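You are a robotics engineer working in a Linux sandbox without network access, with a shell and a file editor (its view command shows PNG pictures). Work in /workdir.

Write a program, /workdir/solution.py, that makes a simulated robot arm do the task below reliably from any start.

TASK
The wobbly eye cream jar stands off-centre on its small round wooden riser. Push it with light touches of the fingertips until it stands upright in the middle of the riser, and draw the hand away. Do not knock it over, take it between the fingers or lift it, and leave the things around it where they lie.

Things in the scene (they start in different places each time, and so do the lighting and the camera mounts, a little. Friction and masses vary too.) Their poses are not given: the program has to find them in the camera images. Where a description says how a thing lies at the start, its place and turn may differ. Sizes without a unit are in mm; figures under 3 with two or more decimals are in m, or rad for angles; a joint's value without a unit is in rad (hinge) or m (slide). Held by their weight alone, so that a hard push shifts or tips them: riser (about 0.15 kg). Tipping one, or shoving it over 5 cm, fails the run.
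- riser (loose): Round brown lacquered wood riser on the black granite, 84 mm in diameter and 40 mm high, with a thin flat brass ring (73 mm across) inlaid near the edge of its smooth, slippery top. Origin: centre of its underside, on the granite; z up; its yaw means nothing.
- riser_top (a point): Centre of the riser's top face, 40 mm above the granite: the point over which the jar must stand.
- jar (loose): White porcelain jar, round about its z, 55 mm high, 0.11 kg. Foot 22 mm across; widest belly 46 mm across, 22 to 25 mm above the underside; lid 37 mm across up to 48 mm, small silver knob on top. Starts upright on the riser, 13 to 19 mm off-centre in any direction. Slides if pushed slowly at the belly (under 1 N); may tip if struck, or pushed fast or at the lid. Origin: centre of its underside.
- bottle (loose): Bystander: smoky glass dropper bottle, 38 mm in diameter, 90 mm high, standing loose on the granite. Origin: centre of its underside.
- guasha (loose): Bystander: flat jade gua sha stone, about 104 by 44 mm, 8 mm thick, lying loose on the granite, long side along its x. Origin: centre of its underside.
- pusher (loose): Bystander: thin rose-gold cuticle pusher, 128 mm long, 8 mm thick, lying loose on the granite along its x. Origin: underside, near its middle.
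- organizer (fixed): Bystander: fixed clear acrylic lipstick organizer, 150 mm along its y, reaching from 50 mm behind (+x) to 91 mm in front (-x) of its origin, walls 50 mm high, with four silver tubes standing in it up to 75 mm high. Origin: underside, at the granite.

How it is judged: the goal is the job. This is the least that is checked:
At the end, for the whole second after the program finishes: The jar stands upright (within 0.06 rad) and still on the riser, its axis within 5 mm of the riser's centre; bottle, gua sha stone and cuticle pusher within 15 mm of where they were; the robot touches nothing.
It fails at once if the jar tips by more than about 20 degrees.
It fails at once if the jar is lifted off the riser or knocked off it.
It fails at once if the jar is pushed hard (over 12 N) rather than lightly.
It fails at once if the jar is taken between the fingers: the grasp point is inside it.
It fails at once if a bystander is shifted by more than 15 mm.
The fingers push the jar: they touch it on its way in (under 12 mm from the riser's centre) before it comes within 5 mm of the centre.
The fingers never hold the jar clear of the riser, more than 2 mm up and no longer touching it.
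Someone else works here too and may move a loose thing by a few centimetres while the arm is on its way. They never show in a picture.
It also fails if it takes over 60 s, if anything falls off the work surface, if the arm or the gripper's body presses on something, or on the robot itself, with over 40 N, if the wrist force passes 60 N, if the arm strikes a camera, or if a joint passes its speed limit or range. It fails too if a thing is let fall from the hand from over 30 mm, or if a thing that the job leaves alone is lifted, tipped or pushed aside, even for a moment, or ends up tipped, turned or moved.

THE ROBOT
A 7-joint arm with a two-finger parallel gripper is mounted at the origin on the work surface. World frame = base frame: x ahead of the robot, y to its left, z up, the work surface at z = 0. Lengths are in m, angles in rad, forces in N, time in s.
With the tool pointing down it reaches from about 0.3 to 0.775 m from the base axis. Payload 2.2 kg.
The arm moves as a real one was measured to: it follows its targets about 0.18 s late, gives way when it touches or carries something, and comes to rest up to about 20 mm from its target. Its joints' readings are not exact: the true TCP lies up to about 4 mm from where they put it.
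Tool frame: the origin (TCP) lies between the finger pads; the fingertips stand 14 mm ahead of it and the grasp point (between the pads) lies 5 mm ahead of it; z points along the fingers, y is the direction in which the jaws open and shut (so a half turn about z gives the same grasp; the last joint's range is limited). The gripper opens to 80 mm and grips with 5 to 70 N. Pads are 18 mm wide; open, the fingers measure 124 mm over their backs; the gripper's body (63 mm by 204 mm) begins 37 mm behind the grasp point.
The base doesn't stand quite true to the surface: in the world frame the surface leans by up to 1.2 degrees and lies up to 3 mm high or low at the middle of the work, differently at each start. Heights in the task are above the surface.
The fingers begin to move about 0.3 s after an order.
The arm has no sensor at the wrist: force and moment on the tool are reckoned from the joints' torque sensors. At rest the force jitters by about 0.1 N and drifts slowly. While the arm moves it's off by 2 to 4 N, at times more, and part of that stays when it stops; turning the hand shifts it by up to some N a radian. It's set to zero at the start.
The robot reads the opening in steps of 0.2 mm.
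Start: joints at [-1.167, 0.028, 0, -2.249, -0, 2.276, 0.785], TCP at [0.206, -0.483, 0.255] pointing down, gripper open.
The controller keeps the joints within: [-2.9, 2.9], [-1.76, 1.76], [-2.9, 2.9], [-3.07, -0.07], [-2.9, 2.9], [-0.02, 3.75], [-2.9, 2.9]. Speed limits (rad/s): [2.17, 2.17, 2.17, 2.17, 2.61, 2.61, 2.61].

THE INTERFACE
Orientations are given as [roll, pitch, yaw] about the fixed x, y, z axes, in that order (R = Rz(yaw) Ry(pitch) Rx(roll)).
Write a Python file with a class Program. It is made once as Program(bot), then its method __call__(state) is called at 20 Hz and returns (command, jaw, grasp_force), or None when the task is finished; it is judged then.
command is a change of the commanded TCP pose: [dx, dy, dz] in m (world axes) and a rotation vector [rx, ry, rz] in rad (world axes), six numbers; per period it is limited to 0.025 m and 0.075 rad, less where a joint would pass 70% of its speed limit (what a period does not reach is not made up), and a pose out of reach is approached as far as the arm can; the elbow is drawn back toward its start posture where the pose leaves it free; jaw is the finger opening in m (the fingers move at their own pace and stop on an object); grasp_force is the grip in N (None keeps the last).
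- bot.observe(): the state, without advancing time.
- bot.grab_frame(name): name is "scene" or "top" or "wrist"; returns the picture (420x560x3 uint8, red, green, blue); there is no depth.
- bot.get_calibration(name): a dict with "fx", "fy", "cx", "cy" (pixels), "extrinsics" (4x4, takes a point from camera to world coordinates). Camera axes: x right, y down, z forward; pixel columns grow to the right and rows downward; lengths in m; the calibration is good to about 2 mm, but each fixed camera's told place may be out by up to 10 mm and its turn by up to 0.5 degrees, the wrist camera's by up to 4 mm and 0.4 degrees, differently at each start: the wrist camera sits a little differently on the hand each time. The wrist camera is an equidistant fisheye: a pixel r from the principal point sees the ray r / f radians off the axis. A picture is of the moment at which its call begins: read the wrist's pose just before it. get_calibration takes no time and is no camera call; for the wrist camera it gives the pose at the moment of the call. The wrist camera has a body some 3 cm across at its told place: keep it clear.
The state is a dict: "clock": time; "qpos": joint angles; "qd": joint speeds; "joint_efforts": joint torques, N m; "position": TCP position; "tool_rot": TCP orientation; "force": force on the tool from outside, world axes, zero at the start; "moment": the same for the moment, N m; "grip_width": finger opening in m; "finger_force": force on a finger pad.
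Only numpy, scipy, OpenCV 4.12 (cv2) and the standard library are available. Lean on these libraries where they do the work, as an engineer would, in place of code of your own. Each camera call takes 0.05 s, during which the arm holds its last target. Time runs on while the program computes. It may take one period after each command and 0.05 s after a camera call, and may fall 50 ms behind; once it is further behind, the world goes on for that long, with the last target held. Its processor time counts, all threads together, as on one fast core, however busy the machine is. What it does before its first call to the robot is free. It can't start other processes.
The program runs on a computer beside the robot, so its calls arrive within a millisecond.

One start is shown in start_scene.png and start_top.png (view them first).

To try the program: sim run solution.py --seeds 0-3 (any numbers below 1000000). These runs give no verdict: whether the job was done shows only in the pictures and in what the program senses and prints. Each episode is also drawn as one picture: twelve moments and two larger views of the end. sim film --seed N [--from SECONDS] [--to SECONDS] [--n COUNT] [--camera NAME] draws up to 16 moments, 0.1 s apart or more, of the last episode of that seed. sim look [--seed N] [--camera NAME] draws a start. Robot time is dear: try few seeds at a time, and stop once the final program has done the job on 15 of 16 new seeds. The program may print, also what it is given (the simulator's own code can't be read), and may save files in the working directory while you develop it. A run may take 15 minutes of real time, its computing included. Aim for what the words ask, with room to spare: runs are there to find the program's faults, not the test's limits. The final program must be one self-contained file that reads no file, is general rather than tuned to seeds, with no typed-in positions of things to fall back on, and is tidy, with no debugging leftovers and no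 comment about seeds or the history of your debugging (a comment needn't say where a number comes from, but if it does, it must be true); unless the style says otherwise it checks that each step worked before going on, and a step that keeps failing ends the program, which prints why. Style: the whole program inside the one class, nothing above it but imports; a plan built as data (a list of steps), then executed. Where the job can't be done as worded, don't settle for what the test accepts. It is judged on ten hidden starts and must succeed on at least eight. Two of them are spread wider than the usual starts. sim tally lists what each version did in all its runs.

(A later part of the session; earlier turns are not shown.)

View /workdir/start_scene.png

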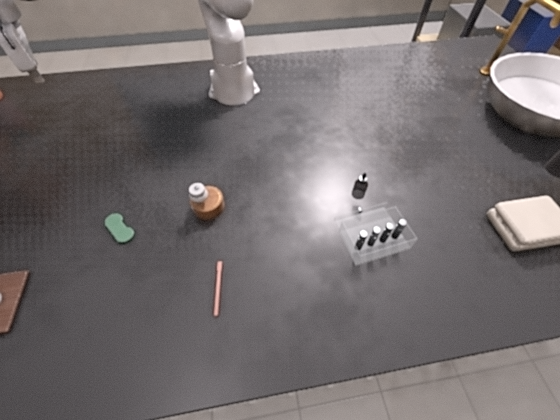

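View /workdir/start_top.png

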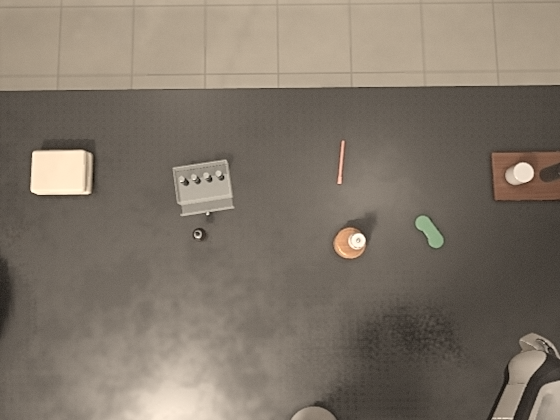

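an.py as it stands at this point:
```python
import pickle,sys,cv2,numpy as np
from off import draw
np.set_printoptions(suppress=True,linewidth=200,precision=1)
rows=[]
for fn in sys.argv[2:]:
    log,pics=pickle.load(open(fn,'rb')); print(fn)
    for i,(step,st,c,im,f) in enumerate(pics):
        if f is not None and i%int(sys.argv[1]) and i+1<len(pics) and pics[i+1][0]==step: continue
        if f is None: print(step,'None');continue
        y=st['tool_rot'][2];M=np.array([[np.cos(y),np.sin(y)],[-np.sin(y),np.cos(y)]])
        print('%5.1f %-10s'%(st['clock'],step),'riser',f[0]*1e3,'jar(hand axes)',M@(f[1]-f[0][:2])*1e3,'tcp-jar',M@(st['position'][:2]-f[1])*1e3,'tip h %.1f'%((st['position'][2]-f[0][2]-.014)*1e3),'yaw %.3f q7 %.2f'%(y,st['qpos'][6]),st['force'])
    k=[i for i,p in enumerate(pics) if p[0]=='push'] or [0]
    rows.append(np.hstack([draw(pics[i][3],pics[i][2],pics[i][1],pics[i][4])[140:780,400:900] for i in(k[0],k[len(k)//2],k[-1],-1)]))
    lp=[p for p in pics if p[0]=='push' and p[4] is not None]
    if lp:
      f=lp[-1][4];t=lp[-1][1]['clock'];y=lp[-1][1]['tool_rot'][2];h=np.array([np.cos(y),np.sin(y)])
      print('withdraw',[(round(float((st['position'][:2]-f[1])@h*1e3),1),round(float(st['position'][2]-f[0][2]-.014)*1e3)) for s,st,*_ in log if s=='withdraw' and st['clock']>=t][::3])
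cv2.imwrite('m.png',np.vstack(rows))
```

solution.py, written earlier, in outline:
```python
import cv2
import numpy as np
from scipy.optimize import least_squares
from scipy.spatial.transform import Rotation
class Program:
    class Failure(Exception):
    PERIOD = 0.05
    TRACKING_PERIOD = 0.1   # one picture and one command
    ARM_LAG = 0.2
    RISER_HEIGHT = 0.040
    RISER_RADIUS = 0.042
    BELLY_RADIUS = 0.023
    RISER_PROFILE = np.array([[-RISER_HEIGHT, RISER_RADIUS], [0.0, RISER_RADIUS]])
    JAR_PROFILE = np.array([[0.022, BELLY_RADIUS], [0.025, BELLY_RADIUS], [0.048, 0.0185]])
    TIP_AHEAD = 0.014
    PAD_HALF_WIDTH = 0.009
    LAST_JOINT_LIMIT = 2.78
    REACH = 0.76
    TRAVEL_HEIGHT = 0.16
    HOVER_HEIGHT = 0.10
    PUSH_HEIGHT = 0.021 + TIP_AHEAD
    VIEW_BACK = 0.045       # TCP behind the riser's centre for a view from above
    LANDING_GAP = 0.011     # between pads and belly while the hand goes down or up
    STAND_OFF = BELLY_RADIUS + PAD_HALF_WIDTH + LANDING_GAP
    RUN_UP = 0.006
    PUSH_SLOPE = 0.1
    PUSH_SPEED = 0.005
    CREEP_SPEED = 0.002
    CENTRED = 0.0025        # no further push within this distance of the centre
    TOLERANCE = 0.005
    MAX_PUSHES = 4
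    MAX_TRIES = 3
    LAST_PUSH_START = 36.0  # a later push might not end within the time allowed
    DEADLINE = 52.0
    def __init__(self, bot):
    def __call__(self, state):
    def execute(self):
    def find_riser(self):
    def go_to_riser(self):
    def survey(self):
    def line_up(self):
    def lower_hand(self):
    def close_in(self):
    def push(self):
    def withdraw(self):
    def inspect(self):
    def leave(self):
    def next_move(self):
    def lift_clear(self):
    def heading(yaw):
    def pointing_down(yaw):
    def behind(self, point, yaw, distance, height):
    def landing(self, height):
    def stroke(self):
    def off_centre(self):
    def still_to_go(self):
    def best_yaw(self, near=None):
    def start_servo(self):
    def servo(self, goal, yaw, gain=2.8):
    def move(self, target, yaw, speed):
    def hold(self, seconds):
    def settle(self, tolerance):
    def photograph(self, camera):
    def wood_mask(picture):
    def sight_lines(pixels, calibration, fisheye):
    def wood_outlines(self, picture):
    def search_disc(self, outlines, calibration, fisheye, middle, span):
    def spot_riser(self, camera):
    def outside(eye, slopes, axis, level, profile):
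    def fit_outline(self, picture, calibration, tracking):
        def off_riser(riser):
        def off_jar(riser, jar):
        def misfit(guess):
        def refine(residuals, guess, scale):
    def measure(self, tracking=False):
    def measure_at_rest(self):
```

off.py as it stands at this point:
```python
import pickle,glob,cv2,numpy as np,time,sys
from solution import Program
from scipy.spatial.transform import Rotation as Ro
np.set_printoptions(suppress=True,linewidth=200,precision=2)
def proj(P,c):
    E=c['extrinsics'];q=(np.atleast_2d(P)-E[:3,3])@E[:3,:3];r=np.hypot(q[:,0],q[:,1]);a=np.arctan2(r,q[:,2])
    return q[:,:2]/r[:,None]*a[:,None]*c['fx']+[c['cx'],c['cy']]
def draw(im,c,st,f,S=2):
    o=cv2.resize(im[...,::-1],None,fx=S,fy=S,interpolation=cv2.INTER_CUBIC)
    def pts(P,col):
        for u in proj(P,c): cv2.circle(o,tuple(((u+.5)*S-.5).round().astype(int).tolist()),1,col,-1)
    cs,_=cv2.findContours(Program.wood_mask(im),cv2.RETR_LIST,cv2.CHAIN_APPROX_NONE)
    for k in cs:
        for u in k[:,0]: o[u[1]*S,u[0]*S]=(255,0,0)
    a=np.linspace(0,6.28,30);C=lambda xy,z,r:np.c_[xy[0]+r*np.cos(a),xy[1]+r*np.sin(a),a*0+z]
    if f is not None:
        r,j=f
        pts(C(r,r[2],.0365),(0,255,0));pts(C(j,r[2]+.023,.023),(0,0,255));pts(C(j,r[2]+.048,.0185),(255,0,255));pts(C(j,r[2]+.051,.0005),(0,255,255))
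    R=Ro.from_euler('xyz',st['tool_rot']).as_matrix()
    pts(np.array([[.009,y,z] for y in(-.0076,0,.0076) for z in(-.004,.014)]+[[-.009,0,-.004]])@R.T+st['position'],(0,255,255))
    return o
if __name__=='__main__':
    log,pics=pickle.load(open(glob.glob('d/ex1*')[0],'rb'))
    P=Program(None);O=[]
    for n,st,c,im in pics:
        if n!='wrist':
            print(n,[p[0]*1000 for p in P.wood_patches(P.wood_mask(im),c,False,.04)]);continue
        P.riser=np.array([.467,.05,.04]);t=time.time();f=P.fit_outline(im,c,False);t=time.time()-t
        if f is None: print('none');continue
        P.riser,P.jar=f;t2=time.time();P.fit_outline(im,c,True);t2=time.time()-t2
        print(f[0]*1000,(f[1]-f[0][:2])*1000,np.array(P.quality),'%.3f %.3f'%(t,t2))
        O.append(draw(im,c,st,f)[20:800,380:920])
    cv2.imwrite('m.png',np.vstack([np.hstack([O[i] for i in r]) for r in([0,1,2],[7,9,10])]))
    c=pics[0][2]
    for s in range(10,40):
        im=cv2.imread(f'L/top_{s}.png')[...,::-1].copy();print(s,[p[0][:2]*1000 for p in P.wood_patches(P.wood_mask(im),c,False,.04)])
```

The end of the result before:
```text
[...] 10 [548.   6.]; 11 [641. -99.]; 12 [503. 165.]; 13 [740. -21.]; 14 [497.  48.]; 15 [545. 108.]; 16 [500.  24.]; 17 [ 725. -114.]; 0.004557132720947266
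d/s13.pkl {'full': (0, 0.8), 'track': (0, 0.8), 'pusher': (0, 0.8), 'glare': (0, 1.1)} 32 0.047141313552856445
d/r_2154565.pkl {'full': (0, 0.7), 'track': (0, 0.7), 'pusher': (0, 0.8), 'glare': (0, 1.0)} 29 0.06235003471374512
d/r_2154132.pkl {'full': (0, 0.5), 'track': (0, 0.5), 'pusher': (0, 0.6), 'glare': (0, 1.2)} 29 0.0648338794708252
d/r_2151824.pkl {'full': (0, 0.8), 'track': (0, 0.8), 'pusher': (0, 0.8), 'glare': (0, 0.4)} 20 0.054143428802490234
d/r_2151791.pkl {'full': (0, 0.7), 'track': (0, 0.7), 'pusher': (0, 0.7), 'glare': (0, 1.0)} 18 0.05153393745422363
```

```bash
cd /workdir; cat > pick.py <<'E'
import pickle,glob,cv2,numpy as np
from solution import Program
P=Program(None)
log,pics=pickle.load(open(glob.glob('d/ex1*')[0],'rb'));c=pics[0][2]
P.photograph=lambda n:(np.zeros((420,560,3),np.uint8),c);print(P.spot_riser('top'));P.riser=np.array([.5,0,.04]);print(P.fit_outline(np.zeros((420,560,3),np.uint8),pics[5][2],False),P.fit_outline(np.zeros((420,560,3),np.uint8),pics[5][2],True))
for s in range(10,40):
    im=cv2.imread(f'L/top_{s}.png')[...,::-1].copy();P.photograph=lambda n:(im,c);r=P.spot_riser('top')
    h=cv2.cvtColor(im,cv2.COLOR_RGB2HSV);y,x=np.nonzero((h[...,1]<55)&(h[...,2]>165))
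    e,sl=P.sight_lines(np.c_[x,y],c,False);p=e[:2]+sl*(.08-e[2]);p=p[np.linalg.norm(p-r[:2],axis=1)<.045];d=r[:2]-p.mean(0)
    print(s,r.round(2),'%.2f'%((np.arctan2(d[1],d[0])-np.arctan2(r[1],r[0])+2.356+np.pi)%(2*np.pi)-np.pi),end=' | ')
E
python3 pick.py
python3 - <<'E'
s=open('/workdir/tail.txt').read()
s=s.replace("s.pics.append((s.step,s.bot.observe(),c,im,f))","s.pics.append((s.step,s.bot.observe(),c,cv2.imencode('.jpg',im,[1,97])[1],f))")
open('/workdir/tail.txt','w').write(s)
s=open('/workdir/an.py').read()
s=s.replace("print(fn)\n","print(fn); pics=[p[:3]+(cv2.imdecode(p[3],1),p[4]) for p in pics]\n")
open('/workdir/an.py','w').write(s)
E
```

```text
None
None None
10 [0.57 0.03 0.04] 2.86 | 11 [ 0.61 -0.11  0.04] 2.74 | 12 [0.47 0.17 0.04] 3.05 | 13 [ 0.72 -0.02  0.04] -1.88 | 14 [0.51 0.08 0.04] 1.45 | 15 [0.54 0.12 0.04] 2.27 | 16 [0.46 0.02 0.04] -1.96 | 17 [ 0.7  -0.14  0.04] -1.56 | 18 [0.6  0.04 0.04] 2.77 | 19 [0.58 0.11 0.04] 2.64 | 20 [ 0.65 -0.1   0.04] -0.84 | 21 [ 0.57 -0.04  0.04] -2.89 | 22 [ 0.63 -0.08  0.04] 0.60 | 23 [0.63 0.09 0.04] -3.14 | 24 [0.53 0.05 0.04] -0.71 | 25 [ 0.51 -0.14  0.04] -1.54 | 26 [ 0.51 -0.08  0.04] 0.84 | 27 [ 0.49 -0.07  0.04] -1.66 | 28 [0.68 0.17 0.04] 2.23 | 29 [ 0.46 -0.06  0.04] -2.34 | 30 [ 0.48 -0.1   0.04] 0.14 | 31 [ 0.64 -0.04  0.04] -1.16 | 32 [ 0.51 -0.02  0.04] -1.60 | 33 [0.66 0.07 0.04] -2.78 | 34 [ 0.53 -0.04  0.04] 0.21 | 35 [ 0.59 -0.11  0.04] 1.87 | 36 [ 0.43 -0.02  0.04] -1.36 | 37 [ 0.66 -0.08  0.04] 0.61 | 38 [ 0.54 -0.13  0.04] -0.07 | 39 [ 0.49 -0.02  0.04] -1.82 |
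```

```bash
cd /workdir; cat solution.py tail.txt > dev.py; for s in 38 20 13; do sim run dev.py --seeds $s; done | tee o.txt; python3 an.py 7 $(grep -o 'd/r_[0-9]*.pkl' o.txt)
```

View /workdir/m.png

```text
seed 38: ran (39.55 s)
  peaks (forces smoothed over 0.04 s; joint_speed as a share of its limit): {'wrist_N': 1.04, 'joint_speed': 0.54}
  printed:
    0.0 find riser; 0.1 go to riser; 2.6 survey; 2.8 line up; 5.1 lower hand; 8.7 close in; 10.9 push; 17.1 withdraw; 19.5 inspect; 19.9 line up; 25.3 lower hand; 28.6 close in; 30.9 push; 34.8 withdraw; 37.0 inspect; 37.5 leave; Done: the jar stands 1.3 mm from the centre after 2 push(es).
    d/r_2156907.pkl
seed 38 drawn, picture: /workdir/pics/film_7_38.png
1 run
seed 20: ran (21.45 s)
  peaks (forces smoothed over 0.04 s; joint_speed as a share of its limit): {'wrist_N': 1.15, 'joint_speed': 0.5}
  printed:
    0.0 find riser; 0.1 go to riser; 2.8 survey; 3.0 line up; 6.8 lower hand; 10.1 close in; 12.4 push; 16.8 withdraw; 19.0 inspect; 19.4 leave; Done: the jar stands 1.4 mm from the centre after 1 push(es).
    d/r_2157365.pkl
seed 20 drawn, picture: /workdir/pics/film_8_20.png
1 run
seed 13: ran (20.9 s)
  peaks (forces smoothed over 0.04 s; joint_speed as a share of its limit): {'wrist_N': 1.16, 'joint_speed': 0.53}
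  printed:
    0.0 find riser; 0.1 go to riser; 3.5 survey; 3.6 line up; 5.9 lower hand; 9.3 close in; 11.6 push; 16.2 withdraw; 18.4 inspect; 18.9 leave; Done: the jar stands 0.9 mm from the centre after 1 push(es).
    d/r_2157816.pkl
seed 13 drawn, picture: /workdir/pics/film_9_13.png
1 run
d/r_2156907.pkl
  2.8 survey     riser [ 513.6 -112.9   45.7] jar(hand axes) [12.8 13.7] tcp-jar [-55.8   7.1] tip h 140.3 yaw -0.166 q7 0.77 [-0.4  2.   1. ]
  5.2 line up    riser [ 515.6 -107.1   44.9] jar(hand axes) [-19.9   6.6] tcp-jar [-33.9   3.1] tip h 84.7 yaw -2.113 q7 2.80 [-3.4  0.7  1.5]
  6.0 lower hand riser [ 515.3 -106.5   44.6] jar(hand axes) [-19.6   6.3] tcp-jar [-44.7   2.1] tip h 77.4 yaw -2.109 q7 2.81 [-1.2  3.3  1.9]
  6.8 lower hand riser [ 515.2 -105.6   43.9] jar(hand axes) [-19.    6.6] tcp-jar [-44.1  -0.2] tip h 44.6 yaw -2.094 q7 2.79 [-0.6  0.1  1.7]
  7.5 lower hand riser [ 515.2 -105.2   43.4] jar(hand axes) [-19.1   6.8] tcp-jar [-43.3  -1.6] tip h 28.1 yaw -2.092 q7 2.79 [-0.7  0.6  1.6]
  8.2 lower hand riser [ 515.2 -105.1   43.3] jar(hand axes) [-19.    6.9] tcp-jar [-42.7  -1.8] tip h 23.6 yaw -2.093 q7 2.79 [-0.8  0.8  2.6]
  8.4 lower hand riser [ 515.2 -105.1   43.3] jar(hand axes) [-18.9   6.9] tcp-jar [-42.   -1.7] tip h 22.2 yaw -2.094 q7 2.79 [-1.2  0.8  2.1]
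 11.3 push       riser [ 515.3 -105.1   43.2] jar(hand axes) [-18.7   6.8] tcp-jar [-36.8   0.5] tip h 18.7 yaw -2.095 q7 2.77 [-0.8  1.1  0.8]
 12.0 push       riser [ 515.4 -105.1   43.2] jar(hand axes) [-18.7   6.7] tcp-jar [-32.5   0.7] tip h 18.7 yaw -2.095 q7 2.77 [-0.8  1.  -0.5]
 12.7 push       riser [ 515.4 -105.3   43.3] jar(hand axes) [-18.8   6.6] tcp-jar [-29.   -0.7] tip h 20.2 yaw -2.095 q7 2.76 [-0.   0.9 -1.4]
 13.4 push       riser [ 515.4 -105.4   43.4] jar(hand axes) [-16.7   6.9] tcp-jar [-28.2  -0.3] tip h 19.6 yaw -2.095 q7 2.76 [-0.3  1.9  0.2]
 14.1 push       riser [ 515.4 -105.7   43.4] jar(hand axes) [-12.8   7.3] tcp-jar [-28.3  -0.9] tip h 18.4 yaw -2.095 q7 2.75 [-0.   1.9  0.4]
 14.8 push       riser [ 515.3 -106.2   43.5] jar(hand axes) [-9.6  7.5] tcp-jar [-28.3  -1.2] tip h 18.1 yaw -2.095 q7 2.74 [ 0.5  1.7 -0. ]
 15.5 push       riser [ 515.5 -106.3   43.4] jar(hand axes) [-6.1  7.2] tcp-jar [-28.4  -1.2] tip h 18.2 yaw -2.095 q7 2.74 [1.1 2.5 0.2]
 16.2 push       riser [ 515.5 -106.3   43.2] jar(hand axes) [-2.7  7.3] tcp-jar [-28.3  -1.2] tip h 18.2 yaw -2.095 q7 2.73 [0.3 2.7 0.5]
 16.9 push       riser [ 515.5 -106.4   43. ] jar(hand axes) [-0.9  7.1] tcp-jar [-28.6  -1.2] tip h 17.9 yaw -2.095 q7 2.73 [0.3 2.5 1.2]
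 17.2 push       riser [ 515.5 -106.4   43.1] jar(hand axes) [-0.4  7.1] tcp-jar [-28.6  -1.2] tip h 17.8 yaw -2.095 q7 2.73 [0.4 2.6 1.4]
 20.0 inspect    riser [ 515.5 -107.6   43.6] jar(hand axes) [0.9 7.4] tcp-jar [-45.3  -7.5] tip h 85.1 yaw -2.095 q7 2.75 [ 1.6 -0.   0.9]
 25.4 line up    riser [ 519.4 -109.3   42.7] jar(hand axes) [-8.2  0.5] tcp-jar [-37.7   3.7] tip h 87.3 yaw 2.523 q7 -1.88 [-0.4  4.2  0.8]
 25.8 lower hand riser [ 519.5 -109.3   42.3] jar(hand axes) [-8.5  0.3] tcp-jar [-42.6   3.3] tip h 87.4 yaw 2.508 q7 -1.88 [-0.8  4.1  0.2]
 26.5 lower hand riser [ 519.4 -108.9   42.1] jar(hand axes) [-8.5  0. ] tcp-jar [-42.5  -0.2] tip h 60.7 yaw 2.465 q7 -1.84 [-0.   2.3  2.8]
 27.2 lower hand riser [ 519.5 -108.    41.7] jar(hand axes) [-8.3  0.2] tcp-jar [-44.5  -1.3] tip h 36.9 yaw 2.465 q7 -1.84 [-2.1  2.1  1.9]
 27.9 lower hand riser [ 519.5 -107.7   41.4] jar(hand axes) [-8.3  0.4] tcp-jar [-43.4  -0.3] tip h 25.3 yaw 2.466 q7 -1.84 [-1.5  3.4  2.1]
 28.6 lower hand riser [ 519.4 -107.6   41.5] jar(hand axes) [-8.5  0.4] tcp-jar [-43.   -1.1] tip h 22.1 yaw 2.460 q7 -1.84 [-1.2  3.1  1.5]
 31.6 push       riser [ 519.2 -107.7   41.7] jar(hand axes) [-8.6  0.4] tcp-jar [-34.6  -0.3] tip h 19.6 yaw 2.470 q7 -1.89 [-0.7  2.9  1.6]
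 32.3 push       riser [ 519.1 -107.7   41.8] jar(hand axes) [-8.7  0.4] tcp-jar [-30.6  -0.2] tip h 19.5 yaw 2.470 q7 -1.89 [-0.   2.6  2.1]
 33.0 push       riser [ 519.  -107.7   42. ] jar(hand axes) [-7.3  0.2] tcp-jar [-29.2  -0. ] tip h 19.5 yaw 2.470 q7 -1.89 [0.2 1.6 2.2]
 33.7 push       riser [ 519.  -107.8   42.1] jar(hand axes) [-3.  -0.1] tcp-jar [-29.4   0.2] tip h 18.3 yaw 2.471 q7 -1.89 [0.4 1.8 1.8]
 34.4 push       riser [ 518.9 -107.8   42. ] jar(hand axes) [-0.9 -0.4] tcp-jar [-29.6   0.5] tip h 18.3 yaw 2.470 q7 -1.89 [0.7 1.6 1. ]
 34.8 push       riser [ 519.  -107.9   42.1] jar(hand axes) [-0.3 -0.4] tcp-jar [-29.6   0.4] tip h 18.2 yaw 2.469 q7 -1.89 [0.6 1.4 0.9]
 37.5 inspect    riser [ 519.  -109.9   42.8] jar(hand axes) [0.5 1.2] tcp-jar [-40.5  -1.5] tip h 88.3 yaw 2.471 q7 -1.91 [-0.   2.3  2. ]
withdraw [(-29.5, 18), (-29.4, 18), (-29.5, 18), (-30.2, 19), (-31.5, 20), (-35.0, 23), (-39.3, 26), (-41.6, 28), (-42.3, 29), (-42.5, 29), (-43.0, 29), (-45.3, 32), (-47.6, 41), (-48.6, 57), (-49.1, 76)]
d/r_2157365.pkl
  3.0 survey     riser [ 631.  -114.8   42.4] jar(hand axes) [15.4  1.4] tcp-jar [-61.7   2.2] tip h 141.4 yaw -0.179 q7 0.86 [-5.  -2.7  0.6]
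  6.8 line up    riser [ 632.6 -110.7   41.8] jar(hand axes) [-14.9  -0.1] tcp-jar [-44.    7.3] tip h 84.7 yaw 3.081 q7 -2.32 [ 6.6 -6.2  2.1]
  7.7 lower hand riser [ 632.2 -110.6   41.9] jar(hand axes) [-14.8   0. ] tcp-jar [-45.7   0.6] tip h 79.7 yaw 3.085 q7 -2.35 [ 6.5 -7.3  1.5]
  8.3 lower hand riser [ 632.  -109.5   42.2] jar(hand axes) [-15.  -0.] tcp-jar [-41.7  -0.2] tip h 43.0 yaw 3.085 q7 -2.36 [ 6.6 -6.4  2. ]
  9.1 lower hand riser [ 631.8 -109.2   42.4] jar(hand axes) [-15.   -0.2] tcp-jar [-41.  -0.] tip h 28.5 yaw 3.085 q7 -2.37 [ 7.2 -7.5  1.7]
  9.8 lower hand riser [ 631.7 -109.    42.5] jar(hand axes) [-15.   -0.2] tcp-jar [-41.5  -0.2] tip h 23.4 yaw 3.085 q7 -2.38 [ 7.3 -7.   2.3]
 10.1 lower hand riser [ 631.7 -109.    42.5] jar(hand axes) [-15.   -0.2] tcp-jar [-43.   0.] tip h 22.1 yaw 3.085 q7 -2.39 [ 6.7 -6.8  2.4]
 12.8 push       riser [ 631.6 -109.2   42.8] jar(hand axes) [-15.1  -0.2] tcp-jar [-35.6  -0.2] tip h 21.0 yaw 3.085 q7 -2.43 [ 6.5 -6.8  0.7]
 13.4 push       riser [ 631.7 -109.2   42.8] jar(hand axes) [-15.2  -0.4] tcp-jar [-33.3   0.1] tip h 17.4 yaw 3.085 q7 -2.43 [ 6.  -5.9  1.5]
 14.2 push       riser [ 631.6 -109.3   42.9] jar(hand axes) [-12.7  -0.2] tcp-jar [-31.5  -0.4] tip h 20.0 yaw 3.085 q7 -2.44 [ 6.7 -5.7 -0.5]
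 14.8 push       riser [ 631.7 -109.3   43. ] jar(hand axes) [-8.2  0.2] tcp-jar [-31.7  -0.7] tip h 18.1 yaw 3.085 q7 -2.44 [ 7.  -5.2  0.8]
 15.6 push       riser [ 631.6 -109.4   43.1] jar(hand axes) [-5.4  0.4] tcp-jar [-31.6  -1.1] tip h 18.5 yaw 3.085 q7 -2.44 [ 7.  -5.5  0.7]
 16.2 push       riser [ 631.8 -109.4   43.1] jar(hand axes) [-1.6  0.8] tcp-jar [-31.7  -1.3] tip h 17.8 yaw 3.085 q7 -2.44 [ 7.9 -5.3  1.4]
 16.9 push       riser [ 631.9 -109.4   43.1] jar(hand axes) [-0.5  0.9] tcp-jar [-31.8  -1.4] tip h 17.8 yaw 3.085 q7 -2.45 [ 7.9 -5.6  1.2]
 19.5 inspect    riser [ 631.7 -111.6   42.6] jar(hand axes) [-1.4  0.2] tcp-jar [-40.2  -2.7] tip h 87.5 yaw 3.085 q7 -2.45 [ 8.8 -4.3  1. ]
withdraw [(-31.8, 18), (-31.7, 18), (-31.8, 18), (-32.1, 19), (-33.6, 20), (-37.2, 24), (-39.6, 27), (-40.8, 28), (-41.9, 27), (-43.0, 27), (-45.5, 31), (-48.1, 39), (-49.1, 54), (-49.6, 73)]
d/r_2157816.pkl
  3.6 survey     riser [709.6 -23.9  40.1] jar(hand axes) [  4.6 -13.2] tcp-jar [-40.6  35. ] tip h 142.8 yaw -0.022 q7 0.91 [ 3.6 -2.6  1.9]
  6.0 line up    riser [713.4 -18.   38.2] jar(hand axes) [-13.7  -0.1] tcp-jar [-48.5   3.9] tip h 85.9 yaw 1.895 q7 -1.10 [7.1 2.  1.4]
  6.8 lower hand riser [713.1 -17.8  38.8] jar(hand axes) [-13.8   0.1] tcp-jar [-42.5   0.3] tip h 79.9 yaw 1.900 q7 -1.12 [8.  0.  2.3]
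  7.5 lower hand riser [712.9 -16.9  38.5] jar(hand axes) [-13.7   0. ] tcp-jar [-43.7  -1.7] tip h 44.8 yaw 1.900 q7 -1.13 [ 9.6 -0.7  2.7]
  8.2 lower hand riser [712.7 -16.4  38.5] jar(hand axes) [-13.8   0. ] tcp-jar [-43.1   0.6] tip h 29.0 yaw 1.900 q7 -1.14 [ 8.4 -0.1  2.9]
  8.9 lower hand riser [712.7 -16.4  38.6] jar(hand axes) [-13.7   0. ] tcp-jar [-42.5   0.6] tip h 23.5 yaw 1.900 q7 -1.15 [ 9.2 -0.6  2.9]
  9.2 lower hand riser [712.6 -16.3  38.5] jar(hand axes) [-13.7  -0. ] tcp-jar [-42.6   0.7] tip h 22.2 yaw 1.900 q7 -1.15 [ 9.1 -0.4  2.5]
 11.9 push       riser [712.4 -16.3  38.8] jar(hand axes) [-13.9  -0.1] tcp-jar [-36.3  -0. ] tip h 20.6 yaw 1.900 q7 -1.18 [ 9.3 -1.4  0.4]
 12.7 push       riser [712.2 -16.2  38.9] jar(hand axes) [-14.   -0.1] tcp-jar [-32.1  -0.2] tip h 19.4 yaw 1.903 q7 -1.18 [ 9.  -1.6  0.6]
 13.3 push       riser [712.1 -16.2  38.9] jar(hand axes) [-12.9   0.1] tcp-jar [-30.8  -0.3] tip h 19.4 yaw 1.903 q7 -1.18 [ 8.9 -2.8  1.6]
 14.1 push       riser [711.9 -16.1  38.9] jar(hand axes) [-8.7  0.4] tcp-jar [-31.   -0.9] tip h 19.4 yaw 1.906 q7 -1.18 [ 8.3 -2.5  2.4]
 14.8 push       riser [711.8 -16.   39. ] jar(hand axes) [-5.4  0.7] tcp-jar [-30.8  -1.1] tip h 18.5 yaw 1.907 q7 -1.18 [ 9.4 -3.   1.1]
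 15.4 push       riser [711.8 -16.2  39.1] jar(hand axes) [-1.5  1. ] tcp-jar [-31.   -1.7] tip h 17.9 yaw 1.900 q7 -1.17 [ 9.  -2.2  1.3]
 16.1 push       riser [711.8 -16.2  39. ] jar(hand axes) [-0.6  1. ] tcp-jar [-31.   -1.7] tip h 17.9 yaw 1.899 q7 -1.17 [ 8.9 -2.4  0.9]
 16.2 push       riser [711.8 -16.3  39.1] jar(hand axes) [-0.3  1. ] tcp-jar [-31.   -1.7] tip h 17.8 yaw 1.899 q7 -1.17 [ 8.6 -2.4  0.7]
 18.9 inspect    riser [712.2 -18.   38.3] jar(hand axes) [0.3 0.9] tcp-jar [-42.8  -0.7] tip h 87.2 yaw 1.901 q7 -1.19 [ 8.5 -0.6  1.3]
withdraw [(-30.9, 18), (-30.7, 18), (-31.0, 18), (-32.6, 18), (-35.6, 19), (-38.6, 21), (-40.7, 22), (-42.2, 23), (-43.0, 24), (-43.3, 27), (-43.9, 31), (-44.6, 40), (-44.9, 55), (-44.9, 71), (-44.8, 84)]
```

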